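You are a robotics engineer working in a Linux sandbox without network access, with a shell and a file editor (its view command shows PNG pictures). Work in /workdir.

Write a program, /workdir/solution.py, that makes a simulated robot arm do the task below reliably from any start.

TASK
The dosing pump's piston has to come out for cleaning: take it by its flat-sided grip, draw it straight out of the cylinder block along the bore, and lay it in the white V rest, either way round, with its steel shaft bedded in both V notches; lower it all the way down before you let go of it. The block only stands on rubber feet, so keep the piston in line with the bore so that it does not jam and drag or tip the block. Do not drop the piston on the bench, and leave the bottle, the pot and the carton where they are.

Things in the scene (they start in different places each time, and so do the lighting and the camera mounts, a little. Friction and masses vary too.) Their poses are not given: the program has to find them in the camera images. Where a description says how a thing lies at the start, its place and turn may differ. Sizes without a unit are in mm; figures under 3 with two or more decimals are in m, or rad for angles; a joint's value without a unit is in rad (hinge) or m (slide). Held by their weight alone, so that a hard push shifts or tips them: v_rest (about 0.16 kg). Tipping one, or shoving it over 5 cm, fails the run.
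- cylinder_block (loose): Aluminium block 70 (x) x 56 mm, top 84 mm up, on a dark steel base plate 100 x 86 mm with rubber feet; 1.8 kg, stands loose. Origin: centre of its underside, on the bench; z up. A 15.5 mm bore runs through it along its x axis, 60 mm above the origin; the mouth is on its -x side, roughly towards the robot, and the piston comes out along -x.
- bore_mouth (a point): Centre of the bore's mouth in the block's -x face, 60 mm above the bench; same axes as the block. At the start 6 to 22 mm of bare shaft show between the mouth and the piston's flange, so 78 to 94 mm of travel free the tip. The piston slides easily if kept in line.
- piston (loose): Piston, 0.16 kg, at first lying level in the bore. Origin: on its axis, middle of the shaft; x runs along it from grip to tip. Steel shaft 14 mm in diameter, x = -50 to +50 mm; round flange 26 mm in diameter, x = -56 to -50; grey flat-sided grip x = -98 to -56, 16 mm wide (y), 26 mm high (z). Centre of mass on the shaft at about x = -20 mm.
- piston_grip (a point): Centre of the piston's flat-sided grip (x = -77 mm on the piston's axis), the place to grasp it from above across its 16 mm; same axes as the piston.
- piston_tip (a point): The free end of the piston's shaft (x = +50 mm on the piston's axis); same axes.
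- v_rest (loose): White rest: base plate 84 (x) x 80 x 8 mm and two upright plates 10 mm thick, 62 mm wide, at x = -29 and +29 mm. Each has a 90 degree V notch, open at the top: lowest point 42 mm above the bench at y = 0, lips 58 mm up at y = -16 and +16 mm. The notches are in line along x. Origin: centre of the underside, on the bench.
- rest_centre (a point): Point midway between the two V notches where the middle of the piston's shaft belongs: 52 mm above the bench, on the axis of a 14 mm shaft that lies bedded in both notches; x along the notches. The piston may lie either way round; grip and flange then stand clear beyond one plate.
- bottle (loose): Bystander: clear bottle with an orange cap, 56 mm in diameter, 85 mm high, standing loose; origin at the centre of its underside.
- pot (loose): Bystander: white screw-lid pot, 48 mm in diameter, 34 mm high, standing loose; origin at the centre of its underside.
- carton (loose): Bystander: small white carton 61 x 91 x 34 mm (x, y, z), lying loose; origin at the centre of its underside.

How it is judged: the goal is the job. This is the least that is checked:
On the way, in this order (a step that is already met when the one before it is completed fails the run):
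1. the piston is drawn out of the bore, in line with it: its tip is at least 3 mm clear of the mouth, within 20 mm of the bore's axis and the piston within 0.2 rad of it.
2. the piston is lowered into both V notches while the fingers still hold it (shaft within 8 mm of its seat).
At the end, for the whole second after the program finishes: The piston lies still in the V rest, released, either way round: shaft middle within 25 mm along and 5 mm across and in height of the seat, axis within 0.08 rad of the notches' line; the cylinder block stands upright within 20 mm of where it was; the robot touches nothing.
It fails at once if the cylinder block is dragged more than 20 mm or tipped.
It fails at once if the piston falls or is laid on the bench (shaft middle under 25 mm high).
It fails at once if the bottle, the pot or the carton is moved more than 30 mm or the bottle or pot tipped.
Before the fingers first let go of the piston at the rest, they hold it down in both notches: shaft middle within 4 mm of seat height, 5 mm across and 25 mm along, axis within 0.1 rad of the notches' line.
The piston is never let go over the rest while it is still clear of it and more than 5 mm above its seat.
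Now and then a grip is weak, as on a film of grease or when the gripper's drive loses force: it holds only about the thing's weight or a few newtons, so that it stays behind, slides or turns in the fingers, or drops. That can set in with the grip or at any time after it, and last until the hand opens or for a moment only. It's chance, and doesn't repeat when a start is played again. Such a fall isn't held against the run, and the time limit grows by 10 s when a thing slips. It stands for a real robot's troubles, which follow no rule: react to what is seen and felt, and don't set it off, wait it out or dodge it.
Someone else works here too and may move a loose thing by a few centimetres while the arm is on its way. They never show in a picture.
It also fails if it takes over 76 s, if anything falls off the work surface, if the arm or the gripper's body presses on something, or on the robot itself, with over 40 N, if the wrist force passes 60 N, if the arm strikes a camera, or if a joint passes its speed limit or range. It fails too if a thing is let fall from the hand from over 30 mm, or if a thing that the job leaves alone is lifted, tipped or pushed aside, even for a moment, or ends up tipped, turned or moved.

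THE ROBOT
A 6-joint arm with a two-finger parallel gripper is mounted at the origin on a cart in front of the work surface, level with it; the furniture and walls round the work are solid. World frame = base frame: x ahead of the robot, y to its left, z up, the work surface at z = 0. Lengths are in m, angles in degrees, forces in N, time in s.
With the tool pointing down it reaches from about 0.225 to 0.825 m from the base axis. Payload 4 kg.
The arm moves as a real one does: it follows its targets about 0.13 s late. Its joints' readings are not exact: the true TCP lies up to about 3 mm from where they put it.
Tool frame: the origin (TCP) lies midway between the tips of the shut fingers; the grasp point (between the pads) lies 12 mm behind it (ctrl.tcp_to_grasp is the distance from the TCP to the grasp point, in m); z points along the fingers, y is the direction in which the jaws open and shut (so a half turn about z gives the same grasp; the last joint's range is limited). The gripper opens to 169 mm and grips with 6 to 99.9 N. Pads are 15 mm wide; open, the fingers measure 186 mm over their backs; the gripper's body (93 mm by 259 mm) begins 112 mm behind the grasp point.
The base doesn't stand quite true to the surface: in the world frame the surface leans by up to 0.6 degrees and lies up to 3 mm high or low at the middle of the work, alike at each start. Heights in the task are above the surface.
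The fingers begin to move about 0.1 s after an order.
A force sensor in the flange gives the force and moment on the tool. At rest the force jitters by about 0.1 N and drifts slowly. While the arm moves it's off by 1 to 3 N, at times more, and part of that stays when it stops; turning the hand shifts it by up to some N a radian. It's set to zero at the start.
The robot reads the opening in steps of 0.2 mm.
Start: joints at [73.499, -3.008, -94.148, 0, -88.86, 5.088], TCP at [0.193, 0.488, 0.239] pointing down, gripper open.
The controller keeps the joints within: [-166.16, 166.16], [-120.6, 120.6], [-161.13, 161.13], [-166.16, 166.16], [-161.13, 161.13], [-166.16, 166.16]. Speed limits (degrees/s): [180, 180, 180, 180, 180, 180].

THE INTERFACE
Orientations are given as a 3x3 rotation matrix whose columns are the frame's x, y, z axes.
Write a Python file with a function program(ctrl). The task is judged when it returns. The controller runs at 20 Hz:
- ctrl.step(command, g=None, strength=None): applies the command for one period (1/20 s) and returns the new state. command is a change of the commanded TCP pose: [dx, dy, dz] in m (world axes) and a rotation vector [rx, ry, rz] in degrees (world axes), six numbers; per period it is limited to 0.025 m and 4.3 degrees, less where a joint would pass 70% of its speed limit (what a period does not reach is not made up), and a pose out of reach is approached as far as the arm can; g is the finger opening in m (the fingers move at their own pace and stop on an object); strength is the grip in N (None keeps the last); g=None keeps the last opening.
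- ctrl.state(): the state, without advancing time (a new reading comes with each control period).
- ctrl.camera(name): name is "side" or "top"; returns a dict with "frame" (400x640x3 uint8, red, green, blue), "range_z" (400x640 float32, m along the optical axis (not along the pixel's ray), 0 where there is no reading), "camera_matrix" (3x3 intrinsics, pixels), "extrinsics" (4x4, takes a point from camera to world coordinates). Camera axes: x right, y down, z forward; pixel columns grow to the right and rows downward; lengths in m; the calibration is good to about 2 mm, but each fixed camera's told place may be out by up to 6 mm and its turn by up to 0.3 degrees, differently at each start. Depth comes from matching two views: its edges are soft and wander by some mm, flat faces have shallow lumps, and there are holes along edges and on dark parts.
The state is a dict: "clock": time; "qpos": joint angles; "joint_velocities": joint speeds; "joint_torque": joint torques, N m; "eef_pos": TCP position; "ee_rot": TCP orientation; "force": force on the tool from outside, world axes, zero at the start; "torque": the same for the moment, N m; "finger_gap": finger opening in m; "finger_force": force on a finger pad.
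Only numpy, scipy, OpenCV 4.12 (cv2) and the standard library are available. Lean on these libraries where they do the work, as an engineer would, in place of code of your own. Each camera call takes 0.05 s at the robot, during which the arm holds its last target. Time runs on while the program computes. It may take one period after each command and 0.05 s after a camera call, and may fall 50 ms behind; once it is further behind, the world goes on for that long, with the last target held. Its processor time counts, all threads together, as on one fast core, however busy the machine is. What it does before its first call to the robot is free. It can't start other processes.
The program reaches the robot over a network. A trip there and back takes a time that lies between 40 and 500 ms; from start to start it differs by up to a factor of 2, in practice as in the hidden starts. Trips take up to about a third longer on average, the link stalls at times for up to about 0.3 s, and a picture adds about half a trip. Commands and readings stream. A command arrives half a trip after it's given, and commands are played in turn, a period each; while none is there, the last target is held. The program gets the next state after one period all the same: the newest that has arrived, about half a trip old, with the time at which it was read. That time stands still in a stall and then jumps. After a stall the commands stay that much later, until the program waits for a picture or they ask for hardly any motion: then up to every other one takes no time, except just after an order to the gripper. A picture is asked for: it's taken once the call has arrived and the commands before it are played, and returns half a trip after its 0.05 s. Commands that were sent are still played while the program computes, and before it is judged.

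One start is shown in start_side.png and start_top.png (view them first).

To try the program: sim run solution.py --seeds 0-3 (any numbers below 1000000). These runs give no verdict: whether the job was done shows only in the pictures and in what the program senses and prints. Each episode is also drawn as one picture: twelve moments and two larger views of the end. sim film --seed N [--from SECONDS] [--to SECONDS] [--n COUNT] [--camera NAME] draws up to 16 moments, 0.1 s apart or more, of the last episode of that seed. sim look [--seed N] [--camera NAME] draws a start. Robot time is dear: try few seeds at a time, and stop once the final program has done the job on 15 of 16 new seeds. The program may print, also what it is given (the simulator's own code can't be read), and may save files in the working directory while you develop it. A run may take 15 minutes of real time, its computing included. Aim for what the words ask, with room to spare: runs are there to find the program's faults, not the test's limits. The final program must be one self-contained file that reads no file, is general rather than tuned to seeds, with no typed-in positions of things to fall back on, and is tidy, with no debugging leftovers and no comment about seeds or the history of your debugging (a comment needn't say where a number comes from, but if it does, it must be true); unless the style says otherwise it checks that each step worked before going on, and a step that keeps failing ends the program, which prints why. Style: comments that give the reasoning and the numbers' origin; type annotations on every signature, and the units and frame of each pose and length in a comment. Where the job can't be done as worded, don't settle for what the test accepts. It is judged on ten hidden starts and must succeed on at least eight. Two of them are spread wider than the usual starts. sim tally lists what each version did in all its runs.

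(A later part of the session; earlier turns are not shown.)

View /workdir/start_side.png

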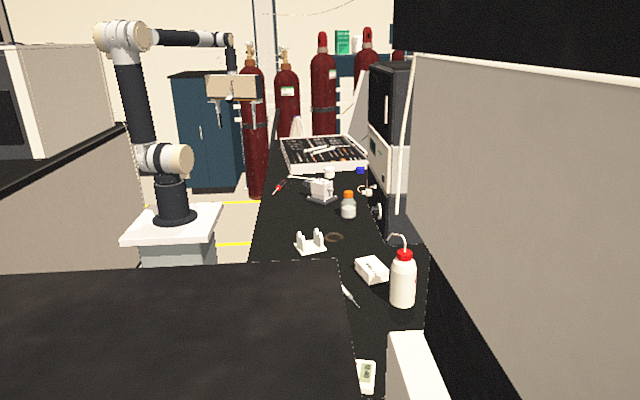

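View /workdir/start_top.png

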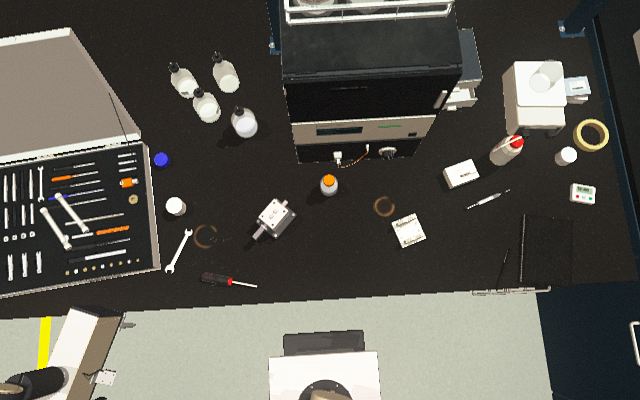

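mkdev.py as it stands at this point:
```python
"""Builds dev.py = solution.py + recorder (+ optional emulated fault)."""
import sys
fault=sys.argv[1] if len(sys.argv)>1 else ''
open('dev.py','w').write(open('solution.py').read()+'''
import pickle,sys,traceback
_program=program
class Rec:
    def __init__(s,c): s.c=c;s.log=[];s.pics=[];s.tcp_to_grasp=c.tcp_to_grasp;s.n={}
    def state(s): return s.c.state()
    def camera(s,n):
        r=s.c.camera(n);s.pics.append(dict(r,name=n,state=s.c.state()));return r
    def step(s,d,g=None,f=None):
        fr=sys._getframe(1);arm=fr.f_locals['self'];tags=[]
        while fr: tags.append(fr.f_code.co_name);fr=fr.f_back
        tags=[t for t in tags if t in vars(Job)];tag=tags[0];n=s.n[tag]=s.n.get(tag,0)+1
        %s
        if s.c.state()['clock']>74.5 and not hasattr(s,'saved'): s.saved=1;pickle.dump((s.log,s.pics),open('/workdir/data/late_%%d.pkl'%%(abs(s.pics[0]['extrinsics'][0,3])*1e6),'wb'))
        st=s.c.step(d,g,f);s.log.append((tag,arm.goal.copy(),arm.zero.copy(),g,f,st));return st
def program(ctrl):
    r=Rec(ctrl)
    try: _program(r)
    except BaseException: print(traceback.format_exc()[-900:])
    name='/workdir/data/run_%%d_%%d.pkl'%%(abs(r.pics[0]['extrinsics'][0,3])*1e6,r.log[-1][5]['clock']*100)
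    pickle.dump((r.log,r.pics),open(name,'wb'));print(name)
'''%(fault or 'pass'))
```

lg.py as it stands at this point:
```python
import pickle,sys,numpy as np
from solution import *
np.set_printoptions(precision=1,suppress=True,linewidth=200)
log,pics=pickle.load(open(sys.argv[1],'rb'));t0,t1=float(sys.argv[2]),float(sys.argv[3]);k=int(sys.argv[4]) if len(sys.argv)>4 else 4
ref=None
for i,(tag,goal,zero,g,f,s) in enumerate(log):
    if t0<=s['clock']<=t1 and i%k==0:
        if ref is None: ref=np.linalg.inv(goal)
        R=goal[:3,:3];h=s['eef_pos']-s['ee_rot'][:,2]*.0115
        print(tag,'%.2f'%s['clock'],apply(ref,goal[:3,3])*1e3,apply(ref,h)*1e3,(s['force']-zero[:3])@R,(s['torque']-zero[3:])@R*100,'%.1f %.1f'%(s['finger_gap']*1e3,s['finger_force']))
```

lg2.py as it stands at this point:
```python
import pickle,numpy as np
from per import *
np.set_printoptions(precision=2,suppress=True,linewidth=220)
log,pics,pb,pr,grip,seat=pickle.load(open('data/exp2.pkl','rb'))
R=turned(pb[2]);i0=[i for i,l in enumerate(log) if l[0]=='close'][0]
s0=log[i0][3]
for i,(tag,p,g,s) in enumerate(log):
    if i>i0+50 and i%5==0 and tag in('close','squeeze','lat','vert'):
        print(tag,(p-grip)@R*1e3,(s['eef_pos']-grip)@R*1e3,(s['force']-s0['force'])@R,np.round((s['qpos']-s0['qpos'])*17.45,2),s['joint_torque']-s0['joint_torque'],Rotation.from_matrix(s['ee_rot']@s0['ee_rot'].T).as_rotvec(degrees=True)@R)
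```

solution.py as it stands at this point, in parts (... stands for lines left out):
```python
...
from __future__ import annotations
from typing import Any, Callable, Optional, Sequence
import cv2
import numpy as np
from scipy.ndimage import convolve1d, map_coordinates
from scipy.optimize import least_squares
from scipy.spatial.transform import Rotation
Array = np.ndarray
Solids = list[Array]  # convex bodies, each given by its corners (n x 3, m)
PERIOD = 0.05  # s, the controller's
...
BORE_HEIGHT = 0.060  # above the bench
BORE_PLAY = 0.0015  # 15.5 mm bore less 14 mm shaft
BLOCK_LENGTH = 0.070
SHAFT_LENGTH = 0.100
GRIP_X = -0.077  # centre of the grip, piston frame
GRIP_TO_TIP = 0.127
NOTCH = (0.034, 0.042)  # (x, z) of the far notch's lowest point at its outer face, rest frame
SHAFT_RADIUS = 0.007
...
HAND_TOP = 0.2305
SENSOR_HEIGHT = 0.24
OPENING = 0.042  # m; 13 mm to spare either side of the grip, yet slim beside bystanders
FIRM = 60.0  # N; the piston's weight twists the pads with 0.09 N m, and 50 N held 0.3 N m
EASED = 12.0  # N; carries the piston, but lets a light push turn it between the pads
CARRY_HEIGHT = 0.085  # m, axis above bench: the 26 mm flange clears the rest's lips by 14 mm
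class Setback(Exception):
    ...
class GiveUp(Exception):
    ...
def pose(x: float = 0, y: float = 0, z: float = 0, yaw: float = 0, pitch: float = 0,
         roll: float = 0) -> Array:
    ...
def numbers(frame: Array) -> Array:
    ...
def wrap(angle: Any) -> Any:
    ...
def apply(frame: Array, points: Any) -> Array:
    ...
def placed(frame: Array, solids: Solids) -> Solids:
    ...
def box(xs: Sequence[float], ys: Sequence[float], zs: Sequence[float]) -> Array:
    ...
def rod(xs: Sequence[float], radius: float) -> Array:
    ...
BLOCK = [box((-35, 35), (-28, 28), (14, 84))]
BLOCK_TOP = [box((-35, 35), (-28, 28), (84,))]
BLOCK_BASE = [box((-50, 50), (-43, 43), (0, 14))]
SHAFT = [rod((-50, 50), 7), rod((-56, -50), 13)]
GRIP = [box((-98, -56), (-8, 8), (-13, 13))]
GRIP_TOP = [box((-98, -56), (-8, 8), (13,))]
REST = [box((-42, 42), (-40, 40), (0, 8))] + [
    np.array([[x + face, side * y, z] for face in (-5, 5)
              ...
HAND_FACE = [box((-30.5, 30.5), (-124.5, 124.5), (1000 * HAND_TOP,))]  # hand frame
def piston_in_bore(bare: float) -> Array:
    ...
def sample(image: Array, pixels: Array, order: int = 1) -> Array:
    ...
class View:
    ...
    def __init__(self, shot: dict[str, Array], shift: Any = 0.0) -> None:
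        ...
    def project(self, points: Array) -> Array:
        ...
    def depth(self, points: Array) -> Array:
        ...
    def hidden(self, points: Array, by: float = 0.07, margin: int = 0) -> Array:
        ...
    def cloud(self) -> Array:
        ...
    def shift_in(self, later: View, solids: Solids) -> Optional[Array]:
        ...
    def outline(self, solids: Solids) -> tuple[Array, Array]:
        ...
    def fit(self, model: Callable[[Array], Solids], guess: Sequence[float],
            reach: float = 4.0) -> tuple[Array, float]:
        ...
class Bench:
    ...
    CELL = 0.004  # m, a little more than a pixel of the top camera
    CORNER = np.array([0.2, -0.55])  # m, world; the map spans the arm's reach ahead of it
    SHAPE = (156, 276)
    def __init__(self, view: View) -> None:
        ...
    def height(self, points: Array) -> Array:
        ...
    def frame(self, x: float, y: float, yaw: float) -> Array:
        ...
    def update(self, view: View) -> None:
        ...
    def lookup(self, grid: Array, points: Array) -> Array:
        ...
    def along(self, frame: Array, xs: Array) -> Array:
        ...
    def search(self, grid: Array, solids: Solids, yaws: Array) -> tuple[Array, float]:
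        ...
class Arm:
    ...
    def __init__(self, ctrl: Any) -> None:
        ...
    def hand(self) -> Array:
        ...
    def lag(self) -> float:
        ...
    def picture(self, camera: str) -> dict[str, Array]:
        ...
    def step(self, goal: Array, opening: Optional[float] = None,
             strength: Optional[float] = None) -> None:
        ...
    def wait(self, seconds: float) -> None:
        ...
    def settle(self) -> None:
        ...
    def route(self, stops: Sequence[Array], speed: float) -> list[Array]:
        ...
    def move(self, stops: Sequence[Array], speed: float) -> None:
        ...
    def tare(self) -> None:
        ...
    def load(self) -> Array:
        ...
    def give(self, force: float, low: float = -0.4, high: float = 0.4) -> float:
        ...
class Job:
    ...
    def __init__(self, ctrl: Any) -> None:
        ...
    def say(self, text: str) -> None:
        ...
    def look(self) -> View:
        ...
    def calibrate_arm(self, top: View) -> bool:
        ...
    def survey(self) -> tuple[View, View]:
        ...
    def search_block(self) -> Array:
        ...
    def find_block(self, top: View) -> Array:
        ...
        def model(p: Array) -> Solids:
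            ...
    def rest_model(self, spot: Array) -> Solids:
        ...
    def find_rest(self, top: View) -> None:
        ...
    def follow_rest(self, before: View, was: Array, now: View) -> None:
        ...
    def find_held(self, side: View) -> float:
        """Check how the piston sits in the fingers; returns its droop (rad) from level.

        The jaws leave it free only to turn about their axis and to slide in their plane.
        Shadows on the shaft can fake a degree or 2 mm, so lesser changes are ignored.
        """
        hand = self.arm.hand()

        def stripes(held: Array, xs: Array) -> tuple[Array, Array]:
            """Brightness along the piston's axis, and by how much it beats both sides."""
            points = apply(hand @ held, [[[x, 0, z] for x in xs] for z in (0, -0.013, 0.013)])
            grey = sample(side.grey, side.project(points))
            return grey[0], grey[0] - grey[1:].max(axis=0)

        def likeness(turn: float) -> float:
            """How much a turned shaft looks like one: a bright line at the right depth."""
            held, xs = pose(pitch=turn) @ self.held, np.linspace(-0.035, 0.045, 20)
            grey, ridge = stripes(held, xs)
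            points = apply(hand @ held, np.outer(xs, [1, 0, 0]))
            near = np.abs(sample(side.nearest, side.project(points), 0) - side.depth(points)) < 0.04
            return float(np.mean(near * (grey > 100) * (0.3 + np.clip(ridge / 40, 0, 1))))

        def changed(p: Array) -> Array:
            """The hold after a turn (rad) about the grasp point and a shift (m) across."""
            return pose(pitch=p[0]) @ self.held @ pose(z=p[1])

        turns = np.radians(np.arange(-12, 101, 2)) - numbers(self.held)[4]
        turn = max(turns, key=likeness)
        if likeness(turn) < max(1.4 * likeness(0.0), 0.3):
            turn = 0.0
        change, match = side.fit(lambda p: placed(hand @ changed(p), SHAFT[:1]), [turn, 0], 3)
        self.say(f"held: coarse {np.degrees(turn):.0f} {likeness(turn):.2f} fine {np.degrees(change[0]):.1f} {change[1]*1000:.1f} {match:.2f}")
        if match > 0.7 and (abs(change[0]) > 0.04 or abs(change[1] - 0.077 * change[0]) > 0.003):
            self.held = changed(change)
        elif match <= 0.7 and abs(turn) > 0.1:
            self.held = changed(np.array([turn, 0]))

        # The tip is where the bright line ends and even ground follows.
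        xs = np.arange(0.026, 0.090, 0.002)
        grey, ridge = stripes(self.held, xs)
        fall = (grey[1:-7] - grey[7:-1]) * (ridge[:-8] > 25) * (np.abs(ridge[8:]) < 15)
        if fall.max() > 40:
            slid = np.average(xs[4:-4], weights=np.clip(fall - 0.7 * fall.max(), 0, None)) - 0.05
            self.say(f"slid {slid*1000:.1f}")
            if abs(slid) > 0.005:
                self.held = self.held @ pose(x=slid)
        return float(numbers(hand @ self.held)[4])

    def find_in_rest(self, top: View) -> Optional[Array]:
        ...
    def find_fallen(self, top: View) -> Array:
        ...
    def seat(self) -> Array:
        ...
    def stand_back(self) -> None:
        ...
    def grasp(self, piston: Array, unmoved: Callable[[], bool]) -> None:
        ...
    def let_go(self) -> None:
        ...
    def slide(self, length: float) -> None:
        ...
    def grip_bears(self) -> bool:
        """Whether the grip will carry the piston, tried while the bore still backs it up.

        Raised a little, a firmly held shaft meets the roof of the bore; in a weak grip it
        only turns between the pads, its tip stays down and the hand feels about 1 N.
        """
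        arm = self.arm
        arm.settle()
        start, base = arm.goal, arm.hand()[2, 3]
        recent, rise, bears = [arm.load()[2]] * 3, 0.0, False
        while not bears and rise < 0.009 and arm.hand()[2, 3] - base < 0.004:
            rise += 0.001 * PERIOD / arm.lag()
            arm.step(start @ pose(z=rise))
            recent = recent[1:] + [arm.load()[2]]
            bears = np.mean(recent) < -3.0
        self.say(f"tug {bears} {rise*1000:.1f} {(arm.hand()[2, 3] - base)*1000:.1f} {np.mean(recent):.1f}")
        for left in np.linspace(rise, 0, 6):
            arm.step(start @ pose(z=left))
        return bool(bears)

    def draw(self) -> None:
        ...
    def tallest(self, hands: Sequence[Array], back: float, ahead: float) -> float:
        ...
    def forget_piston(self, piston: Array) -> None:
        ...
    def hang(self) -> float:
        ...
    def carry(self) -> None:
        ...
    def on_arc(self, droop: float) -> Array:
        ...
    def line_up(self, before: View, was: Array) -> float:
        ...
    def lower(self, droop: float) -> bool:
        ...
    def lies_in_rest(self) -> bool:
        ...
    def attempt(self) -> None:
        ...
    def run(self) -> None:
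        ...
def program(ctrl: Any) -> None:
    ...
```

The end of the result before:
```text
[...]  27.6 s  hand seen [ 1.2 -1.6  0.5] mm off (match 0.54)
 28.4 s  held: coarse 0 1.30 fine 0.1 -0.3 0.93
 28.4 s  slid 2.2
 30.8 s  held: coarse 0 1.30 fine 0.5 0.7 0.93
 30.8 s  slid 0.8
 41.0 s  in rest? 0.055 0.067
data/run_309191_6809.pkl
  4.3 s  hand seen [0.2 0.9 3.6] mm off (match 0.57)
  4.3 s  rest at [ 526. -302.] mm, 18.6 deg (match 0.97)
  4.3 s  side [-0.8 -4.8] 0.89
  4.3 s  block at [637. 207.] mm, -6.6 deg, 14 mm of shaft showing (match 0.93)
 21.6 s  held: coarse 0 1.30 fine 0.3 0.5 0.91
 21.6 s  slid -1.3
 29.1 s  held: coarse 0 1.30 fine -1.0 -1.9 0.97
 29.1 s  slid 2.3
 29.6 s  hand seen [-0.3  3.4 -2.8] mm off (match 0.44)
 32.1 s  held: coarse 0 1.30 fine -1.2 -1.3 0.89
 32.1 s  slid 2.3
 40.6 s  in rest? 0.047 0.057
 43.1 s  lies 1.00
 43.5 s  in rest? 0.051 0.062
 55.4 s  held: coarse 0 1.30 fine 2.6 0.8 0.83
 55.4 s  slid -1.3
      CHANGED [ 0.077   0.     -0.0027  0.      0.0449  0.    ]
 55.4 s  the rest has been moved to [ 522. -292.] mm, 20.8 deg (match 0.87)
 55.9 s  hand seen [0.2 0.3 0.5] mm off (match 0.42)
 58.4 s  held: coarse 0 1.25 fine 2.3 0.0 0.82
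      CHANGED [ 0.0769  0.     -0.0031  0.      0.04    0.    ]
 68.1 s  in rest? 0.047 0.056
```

```bash
cd /workdir; mkdir -p old; mv data/run* old/; python3 mkdev.py; sim run dev.py --seeds 7,9,11,12
```

```text
seed 7: ran (39.75 s, 0.48 s of it while the program computed)
  peaks (forces smoothed over 0.04 s; joint_speed as a share of its limit): {'wrist_N': 5.87, 'joint_speed': 0.23}
  printed:
      4.0 s  hand seen [-0.2  0.8  1.3] mm off (match 0.52)
      4.0 s  rest at [ 468. -242.] mm, -11.2 deg (match 1.00)
      4.0 s  side [-7.9 -2.7] 0.89
      4.0 s  block at [683. 220.] mm, -26.9 deg, 17 mm of shaft showing (match 0.93)
     11.6 s  gripped: gap 15.6 mm, 60 N, -0.2 mm aside
     16.7 s  tug True 3.2 1.8 -3.2
     19.7 s  held: coarse 0 1.27 fine 0.7 1.7 0.86
     19.7 s  slid 0.6
     19.7 s  the piston is out, -0 deg from level
     19.7 s  carry lane 0.290 short 0.105 tallest 0.059 height 0.085
     26.3 s  hand seen [ 2.3 -1.3 -1.4] mm off (match 0.47)
     27.0 s  held: coarse 0 1.30 fine -1.3 -0.0 0.81
     27.0 s  slid -0.2
     29.8 s  held: coarse 0 1.30 fine -1.8 -0.4 0.76
     29.8 s  slid -0.2
     35.7 s  lowered: 6.6 N, -0.2 mm from the expected height, -0.2 mm aside
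     38.3 s  lies 1.00
     38.3 s  done: the piston lies in the rest
    /workdir/data/run_321112_3788.pkl
seed 9: ran (37.05 s, 0.55 s of it while the program computed)
  peaks (forces smoothed over 0.04 s; joint_speed as a share of its limit): {'wrist_N': 6.24, 'joint_speed': 0.2}; upsets: ['v_rest was moved 22 mm at 23.2 s']
  printed:
      3.9 s  hand seen [7.5 3.  1.1] mm off (match 0.58)
      3.9 s  rest at [ 569. -245.] mm, -1.1 deg (match 0.98)
      3.9 s  side [-12.8  -2.4] 0.93
      3.9 s  block at [624.  16.] mm, -9.8 deg, 10 mm of shaft showing (match 0.82)
     10.9 s  gripped: gap 15.6 mm, 60 N, +0.2 mm aside
     15.9 s  tug True 3.1 1.7 -3.1
     19.0 s  held: coarse 0 1.30 fine 0.2 2.2 0.93
     19.0 s  slid -0.5
     19.0 s  the piston is out, 0 deg from level
     19.0 s  carry lane 0.355 short 0.110 tallest 0.059 height 0.085
     24.3 s  hand seen [-0.7  0.2 -1.5] mm off (match 0.54)
     25.1 s  the rest has been moved to [ 550. -257.] mm, 0.3 deg (match 0.94)
     25.1 s  held: coarse 0 1.30 fine -0.2 2.1 0.94
     27.3 s  held: coarse 0 0.98 fine 1.9 6.7 0.84
     27.3 s  slid 2.5
     33.0 s  lowered: 3.4 N, +2.2 mm from the expected height, +0.8 mm aside
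     35.6 s  lies 1.00
     35.6 s  done: the piston lies in the rest
    /workdir/data/run_294146_3515.pkl
seed 11: ran (35.83 s, 0.59 s of it while the program computed)
  peaks (forces smoothed over 0.04 s; joint_speed as a share of its limit): {'wrist_N': 6.36, 'joint_speed': 0.21}
  printed:
      4.0 s  hand seen [-6.3 -0.1 -0.9] mm off (match 0.59)
      4.0 s  rest at [ 489. -233.] mm, -7.6 deg (match 1.00)
      4.0 s  side [ 5.9 -7.2] 0.96
      4.0 s  block at [587.  62.] mm, -16.9 deg, 19 mm of shaft showing (match 0.92)
     10.8 s  gripped: gap 15.6 mm, 60 N, +0.1 mm aside
     15.6 s  tug True 3.1 1.6 -3.0
     18.8 s  held: coarse 0 1.30 fine -0.2 0.7 0.93
     18.8 s  slid 1.0
     18.8 s  the piston is out, 0 deg from level
     18.8 s  carry lane 0.387 short 0.026 tallest 0.057 height 0.085
     23.3 s  hand seen [ 0.3 -0.3 -0.7] mm off (match 0.54)
     24.2 s  held: coarse 0 1.30 fine -0.7 1.0 0.94
     24.2 s  slid 1.4
     26.4 s  held: coarse 0 1.30 fine -0.6 1.4 0.94
     26.4 s  slid 0.7
     31.7 s  lowered: 5.7 N, -1.3 mm from the expected height, -0.2 mm aside
     34.3 s  lies 1.00
     34.3 s  done: the piston lies in the rest
    /workdir/data/run_297326_3388.pkl
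seed 12: ran (37.63 s, 0.58 s of it while the program computed)
  peaks (forces smoothed over 0.04 s; joint_speed as a share of its limit): {'wrist_N': 6.51, 'joint_speed': 0.22}
  printed:
      3.6 s  hand seen [0.3 3.2 1.5] mm off (match 0.60)
      3.6 s  rest at [ 578. -222.] mm, -28.6 deg (match 1.00)
      3.6 s  side [-6.6  0.5] 0.90
      3.6 s  block at [589. 310.] mm, -2.9 deg, 17 mm of shaft showing (match 0.92)
     10.2 s  gripped: gap 15.6 mm, 60 N, +0.2 mm aside
     15.1 s  tug True 3.4 1.9 -3.4
     18.2 s  held: coarse 0 1.16 fine -0.9 -3.3 0.82
     18.2 s  the piston is out, 0 deg from level
     18.2 s  carry lane 0.395 short 0.110 tallest 0.059 height 0.085
     23.8 s  hand seen [-1.2  0.8 -1.3] mm off (match 0.54)
     24.6 s  held: coarse 0 1.30 fine 0.1 1.0 0.90
     24.6 s  slid 1.2
     26.9 s  held: coarse 0 1.30 fine -0.2 1.0 0.91
     26.9 s  slid -0.9
     33.6 s  lowered: 6.5 N, -0.3 mm from the expected height, -1.5 mm aside
     36.2 s  lies 1.00
     36.2 s  done: the piston lies in the rest
    /workdir/data/run_301165_3578.pkl
seed 7 drawn, picture: /workdir/pics/film_14_7.png
seed 9 drawn, picture: /workdir/pics/film_14_9.png
seed 11 drawn, picture: /workdir/pics/film_14_11.png
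seed 12 drawn, picture: /workdir/pics/film_14_12.png
4 run
```

```bash
cd /workdir; python3 - <<'E'
import pickle
log=pickle.load(open('data/exp2.pkl','rb'))[0]
for l in log:
    if l[0]=='close' and 13.9<l[3]['clock']<14.6: print(l[2],l[3]['clock'],l[3]['finger_gap'],l[3]['finger_force'])
s=open('solution.py').read()
a='''        if match > 0.7 and (abs(change[0]) > 0.04 or abs(change[1] - 0.077 * change[0]) > 0.003):
            self.held = changed(change)
        elif match <= 0.7 and'''
assert a in s
s=s.replace(a,'''        if match > 0.75 and abs(change[0]) > 0.05:
            self.held = changed(change)
        elif match <= 0.75 and''').replace("Shadows on the shaft can fake a degree or 2 mm, so lesser changes are ignored.","Shadows and things behind it can fake 2 degrees or 4 mm, so such changes are ignored.")
open('solution.py','w').write(s)
E
python3 lg.py data/run_301165_3578.pkl 8.5 18 3
python3 mkdev.py "g=(0.03 if n==45 else 0.0 if n==52 else g) if tag=='carry' else g"; sim run dev.py --seeds 11
```

```text
0.015600000000000076 13.9333 0.017776 0.14999232720583677
0.015400000000000077 14.0 0.017574 0.11809102725237608
0.015200000000000078 14.05 0.017372000000000002 0.11361384065821767
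0.01500000000000008 14.1 0.01717 0.12893327046185732
0.01480000000000008 14.1583 0.016968 0.1033019064925611
0.014600000000000082 14.2083 0.016766 0.11050859000533819
0.014400000000000083 14.25 0.016564 0.1265296759083867
0.014200000000000084 14.3 0.016362 0.12176895048469305
0.014000000000000085 14.35 0.01616 0.12168662622570992
0.013800000000000087 14.4083 0.015958 6.171769201755524
0.013600000000000088 14.4583 0.015958 9.965009987354279
0.013400000000000089 14.4917 0.015958 9.965119510889053
0.01320000000000009 14.5417 0.015958 9.965347051620483
0.013000000000000091 14.5917 0.015958 9.965163767337799
grasp 8.61 [0. 0. 0.] [-0.2 -3.1 -1.4] [ 0.1 -0.  -0.1] [-1.1  0.2  0.2] 28.1 0.0
grasp 8.78 [0. 0. 0.] [-0.2 -3.1 -1.5] [-0.1  0.  -0.2] [-0.9 -0.1  0. ] 27.3 0.0
grasp 8.93 [0. 0. 0.] [-0.2 -3.1 -1.5] [ 0. -0.  0.] [-1.1  0.4 -0.1] 25.9 0.0
grasp 9.07 [0. 0. 0.] [-0.2 -3.1 -1.5] [-0.1  0.2 -0. ] [-1.6  0.2 -0.9] 24.4 0.0
grasp 9.22 [0. 0. 0.] [-0.2 -3.1 -1.5] [-0.  -0.   0.2] [-1.4 -1.  -0.4] 22.8 0.0
grasp 9.38 [0. 0. 0.] [-0.2 -3.1 -1.5] [-0.3  0.   0.1] [-0.9  0.1  0.8] 21.4 0.0
grasp 9.52 [0. 0. 0.] [-0.2 -3.1 -1.5] [-0.1 -0.1  0.1] [-0.  -0.5 -0.5] 20.0 0.0
grasp 9.68 [0. 0. 0.] [-0.2 -3.1 -1.5] [-0.   0.2 -0.1] [2.7 1.6 0.5] 18.4 0.0
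grasp 9.82 [0. 0. 0.] [-0.2 -3.1 -1.5] [-0.1  0.1 -0. ] [3.7 2.2 1.4] 17.0 0.1
grasp 9.98 [0. 0. 0.] [-0.3 -3.  -1.5] [ 0.1  0.3 -0. ] [-0.8 -3.4  0.3] 16.0 12.0
grasp 10.12 [0.  0.2 0. ] [-0.3 -3.  -1.5] [ 0.1  0.  -0.1] [ 2.  -1.7 -1.6] 16.0 12.0
draw 10.28 [0.  0.2 0. ] [-0.3 -3.  -1.5] [-0.   0.2 -0.2] [-0.6  1.1 -0.6] 15.6 60.0
draw 10.42 [0.  0.2 0. ] [-0.3 -3.  -1.5] [0.  0.  0.6] [-1.3 -3.8 -1.6] 15.6 60.0
draw 10.56 [0.  0.2 0.2] [-0.3 -3.  -1.6] [-0.2  0.2  0.9] [-3.6 -3.1 -2.1] 15.6 60.0
draw 10.70 [0.  0.2 0.5] [-0.3 -3.  -1.6] [-0.2  0.3  1.2] [-4.1 -1.3 -3.4] 15.6 60.0
draw 10.88 [0.  0.2 0.7] [-0.3 -3.  -1.6] [-0.2 -0.1  1. ] [-3.9 -1.3 -3.8] 15.6 60.0
slide 11.03 [0.  0.2 0.7] [-0.3 -3.  -1.6] [-0.3 -0.1  1. ] [-3.7 -2.2 -4.3] 15.6 60.0
slide 11.18 [-1.5  0.2  0.8] [-0.3 -3.  -1.6] [-0.3 -0.2  1. ] [-3.6 -3.  -4.4] 15.6 60.0
slide 11.33 [-5.3  0.2  0.8] [-0.3 -3.1 -1.6] [0.2 0.2 0.8] [  4.6 -16.4  -3.2] 15.6 60.0
slide 11.44 [-10.5   0.2   0.8] [-0.7 -2.9 -1.5] [ 0.4 -1.1 -0.1] [-22.5 -15.4 -10.3] 15.6 60.0
slide 11.57 [-15.8   0.2   0.8] [-3.2 -3.  -1.3] [ 0.7 -0.5 -0.6] [-17.   -7.8  -6.6] 15.6 60.0
slide 11.78 [-21.    0.2   0.8] [-11.1  -3.5  -1. ] [ 0.2  0.2 -1.1] [-5.   3.  -2.4] 15.6 60.0
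slide 11.93 [-26.3   0.2   0.8] [-16.5  -3.5  -0.8] [ 0.2  0.2 -1.6] [-3.3  8.7 -1.4] 15.6 60.0
slide 12.07 [-31.5   0.2   0.8] [-21.   -3.2  -0.7] [ 0.3 -0.2 -1.5] [-3.9  8.6 -2.2] 15.6 60.0
slide 12.22 [-36.8   0.2   0.8] [-25.7  -3.1  -0.7] [ 0.3 -0.4 -2. ] [-4.2  8.4 -1.5] 15.6 60.0
slide 12.38 [-42.    0.2   0.8] [-31.4  -3.   -0.7] [ 0.  -0.2 -2.1] [-3.7  7.9 -0.6] 15.6 60.0
slide 12.53 [-47.3   0.2   0.8] [-36.6  -3.   -0.7] [ 0.4  0.3 -1.7] [-3.4  9.3 -1.5] 15.6 60.0
slide 12.68 [-52.5   0.2   0.8] [-41.8  -2.9  -0.7] [ 0.1  0.4 -1.6] [-3.5  7.   0.6] 15.6 60.0
slide 12.83 [-57.3   0.2   0.8] [-47.   -3.   -0.7] [ 0.1  0.3 -1.6] [-3.5  9.1 -1.1] 15.6 60.0
slide 12.92 [-60.3   0.2   0.8] [-49.9  -2.9  -0.7] [ 0.3 -0.1 -1.6] [-1.9  8.8 -0.7] 15.6 60.0
grip_bears 13.12 [-61.1   0.2   0.8] [-56.4  -2.8  -0.6] [-0.2  0.1 -1.5] [-10.8   8.8  -2.2] 15.6 60.0
grip_bears 13.28 [-61.1   0.2   0.8] [-59.1  -3.   -0.7] [ 0.1  0.1 -1.6] [-4.8  9.4 -0.8] 15.6 60.0
grip_bears 13.39 [-61.1   0.2   0.8] [-60.7  -3.   -0.7] [-0.1  0.1 -1.6] [-4.9  9.   1.1] 15.6 60.0
grip_bears 13.57 [-61.1   0.2   0.9] [-61.4  -2.8  -0.7] [ 0.1 -0.3 -1.5] [-4.6  7.9 -0.2] 15.6 60.0
grip_bears 13.69 [-61.1   0.2   1.2] [-61.4  -2.9  -0.7] [ 0.  -0.1 -1.3] [-1.4  8.5  1. ] 15.6 60.0
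grip_bears 13.88 [-61.1   0.2   1.5] [-61.4  -2.9  -0.7] [-0.   0.  -1.4] [-2.6  8.  -0. ] 15.6 60.0
grip_bears 14.03 [-61.1   0.2   1.8] [-61.3  -2.9  -0.5] [ 0.1 -0.1 -1.4] [-0.5  8.6  0.9] 15.6 60.0
grip_bears 14.18 [-61.1   0.2   2.1] [-61.3  -2.8  -0.4] [-0.3 -0.2 -1.5] [-3.1  8.3 -0.6] 15.6 60.0
grip_bears 14.33 [-61.1   0.2   2.5] [-61.4  -2.9  -0.2] [-0.1  0.1 -1.5] [-1.5  7.1 -0.6] 15.6 60.0
grip_bears 14.47 [-61.1   0.2   2.8] [-61.7  -3.2   0. ] [-0.1  0.1 -1.6] [-1.6  8.3  0.6] 15.6 60.0
grip_bears 14.60 [-61.1   0.2   3.1] [-61.9  -3.4   0.1] [ 0.   0.  -1.7] [-2.7  8.2 -0.1] 15.6 60.0
grip_bears 14.75 [-61.1   0.2   3.4] [-62.1  -3.6   0.3] [ 0.1  0.  -1.9] [-2.9 10.2 -0.2] 15.6 60.0
grip_bears 14.93 [-61.1   0.2   3.7] [-62.   -3.5   0.9] [-0.2 -0.1 -2.3] [-3.9 23.9 -1.2] 15.6 60.0
grip_bears 15.08 [-61.1   0.2   4.1] [-62.   -3.4   1.2] [-0.4 -0.4 -3.5] [-3.5 37.3 -1. ] 15.6 60.0
grip_bears 15.23 [-61.1   0.2   3.5] [-62.   -3.3   1.6] [-0.4 -0.4 -4.6] [-9.2 48.9 -2.9] 15.6 60.0
grip_bears 15.35 [-61.1   0.2   1.4] [-62.   -3.3   1.8] [-0.6 -0.8 -5.1] [-9.9 57.7 -4.4] 15.6 60.0
slide 15.53 [-61.9   0.2   0.7] [-61.9  -3.3   2. ] [-0.6 -0.3 -5.7] [-10.2  63.8  -3.2] 15.6 60.0
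slide 15.67 [-63.9   0.2   0.5] [-61.6  -2.9   2. ] [-1.4 -0.8 -5.7] [-24.9  76.9  -8.5] 15.6 60.0
slide 15.83 [-65.7   0.2   0.3] [-60.8  -2.4   1.6] [-0.6 -2.  -5.7] [-49.   56.4 -18.6] 15.6 60.0
slide 15.98 [-67.1   0.1   0.1] [-62.   -2.2   0.1] [ 0.1 -1.2 -2.2] [-37.2   7.  -15.9] 15.6 60.0
slide 16.12 [-70.8  -0.    0.1] [-64.3  -2.3  -0.5] [ 0.1 -1.3 -1.1] [-27.7   1.7 -12.1] 15.6 60.0
slide 16.26 [-76.1  -0.1   0.1] [-66.   -2.5  -0.9] [ 0.6 -0.7 -1.2] [-22.8  -1.9 -11. ] 15.6 60.0
slide 16.41 [-81.3  -0.1   0.1] [-69.   -2.7  -1.1] [ 0.5 -0.5 -1.1] [-18.   -3.2  -7.4] 15.6 60.0
slide 16.56 [-86.6  -0.1   0.1] [-73.8  -2.8  -1.2] [ 0.5 -0.2 -0.9] [-12.7  -0.   -6.6] 15.6 60.0
slide 16.71 [-91.8  -0.1   0.1] [-79.1  -2.9  -1.3] [ 0.4 -0.8 -0.9] [-8.1  1.4 -4.3] 15.6 60.0
slide 16.87 [-97.1  -0.1   0.1] [-84.6  -3.1  -1.4] [ 0.3  0.1 -1.1] [-1.6  8.1  0.5] 15.6 60.0
slide 17.03 [-102.3   -0.1    0.1] [-90.5  -3.2  -1.5] [ 0.1 -0.3 -1.8] [-2.8  8.6 -0.7] 15.6 60.0
slide 17.18 [-107.5   -0.1    0.1] [-95.7  -3.2  -1.4] [ 0.2  0.4 -2.2] [-1.6 10.  -0.7] 15.6 60.0
slide 17.33 [-111.2   -0.1    0.1] [-100.9   -3.2   -1.4] [-0.1  0.2 -1.9] [-3.   8.7  1. ] 15.6 60.0
slide 17.45 [-113.1   -0.1    0.1] [-105.    -3.3   -1.4] [-0.2 -0.1 -1.6] [-1.8  8.9 -0.6] 15.6 60.0
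look 17.61 [-113.1   -0.1    0.1] [-109.9   -3.1   -1.4] [ 0.1  0.  -1.8] [-3.1 10.  -2.5] 15.6 60.0
look 17.78 [-113.1   -0.1    0.1] [-113.6   -2.2   -1.4] [-1.8  1.6 -1.6] [14.1 27.5  0.1] 15.6 60.0
seed 11: ran (51.91 s, 0.92 s of it while the program computed)
  peaks (forces smoothed over 0.04 s; joint_speed as a share of its limit): {'wrist_N': 6.57, 'joint_speed': 0.29}
  printed:
      4.1 s  hand seen [-6.4 -0.1 -0.6] mm off (match 0.59)
      4.1 s  rest at [ 489. -233.] mm, -7.6 deg (match 1.00)
      4.1 s  side [ 5.9 -7.1] 0.95
      4.1 s  block at [587.  62.] mm, -16.9 deg, 19 mm of shaft showing (match 0.92)
     10.9 s  gripped: gap 15.6 mm, 60 N, +0.1 mm aside
     15.7 s  tug True 3.1 1.6 -3.1
     18.8 s  held: coarse 0 1.30 fine -0.3 0.6 0.93
     18.8 s  slid 0.2
     18.8 s  the piston is out, 0 deg from level
     18.8 s  carry lane 0.391 short 0.022 tallest 0.058 height 0.085
     21.9 s  the piston has slipped out of the fingers
     27.0 s  hand seen [-0.1 -0.9  0.7] mm off (match 0.57)
     27.0 s  rest at [ 489. -233.] mm, -7.6 deg (match 1.00)
     27.0 s  side [ 0.  -0.1] 0.90
     27.0 s  in rest? 0.012 0.001
     27.0 s  fallen [ 4.688e+02 -1.050e+02 -1.000e-01] 0.23 0.85
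     35.4 s  gripped: gap 15.6 mm, 60 N, -0.1 mm aside
     35.4 s  carry lane 0.443 short 0.000 tallest 0.061 height 0.085
     38.4 s  hand seen [ 0.2  0.7 -0.8] mm off (match 0.59)
     39.2 s  held: coarse 0 1.30 fine 0.0 0.9 0.94
     39.2 s  slid 0.8
     41.3 s  held: coarse 0 1.30 fine -0.0 1.0 0.94
     41.3 s  slid -0.1
     47.8 s  lowered: 8.0 N, -1.0 mm from the expected height, -0.2 mm aside
     50.4 s  lies 1.00
     50.4 s  done: the piston lies in the rest
    /workdir/data/run_297326_4994.pkl
seed 11 drawn, picture: /workdir/pics/film_15_11.png
1 run
```

```bash
cd /workdir; sed -i 's/bears = np.mean(recent) < -3.0/bears = np.mean(recent) < -2.6/' solution.py; python3 mkdev.py "g,f=((0.0166,6.) if n==40 else (0.0,6.) if n==41 else (g,f)) if tag=='carry' else (g,f)"; sim run dev.py --seeds 12
```

```text
seed 12: ran (40.05 s, 0.54 s of it while the program computed)
  peaks (forces smoothed over 0.04 s; joint_speed as a share of its limit): {'wrist_N': 5.53, 'joint_speed': 0.22}
  printed:
      3.6 s  hand seen [0.4 3.2 1.5] mm off (match 0.60)
      3.6 s  rest at [ 578. -222.] mm, -28.6 deg (match 1.00)
      3.6 s  side [-6.6  0.5] 0.90
      3.6 s  block at [589. 310.] mm, -2.9 deg, 17 mm of shaft showing (match 0.92)
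     10.1 s  gripped: gap 15.6 mm, 60 N, +0.3 mm aside
     14.8 s  tug True 3.2 1.6 -2.7
     17.9 s  held: coarse 0 1.22 fine -1.8 -4.5 0.80
     17.9 s  the piston is out, 0 deg from level
     17.9 s  carry lane 0.395 short 0.110 tallest 0.059 height 0.085
     23.4 s  hand seen [-1.2  0.8 -1.6] mm off (match 0.54)
     24.1 s  held: coarse 38 1.10 fine 28.3 -16.0 0.85
     24.1 s  slid 5.2
     24.1 s  the piston droops by 28 deg
     26.5 s  held: coarse 0 1.30 fine 1.2 1.0 0.95
     26.5 s  slid -0.2
     26.5 s  the piston droops by 28 deg
     29.0 s  held: coarse 0 1.30 fine 1.2 1.7 0.93
     29.0 s  slid -0.4
     36.1 s  lowered: 3.9 N, -0.5 mm from the expected height, -0.2 mm aside
     38.5 s  lies 1.00
     38.5 s  done: the piston lies in the rest
    /workdir/data/run_301165_3816.pkl
seed 12 drawn, picture: /workdir/pics/film_16_12.png
1 run
```

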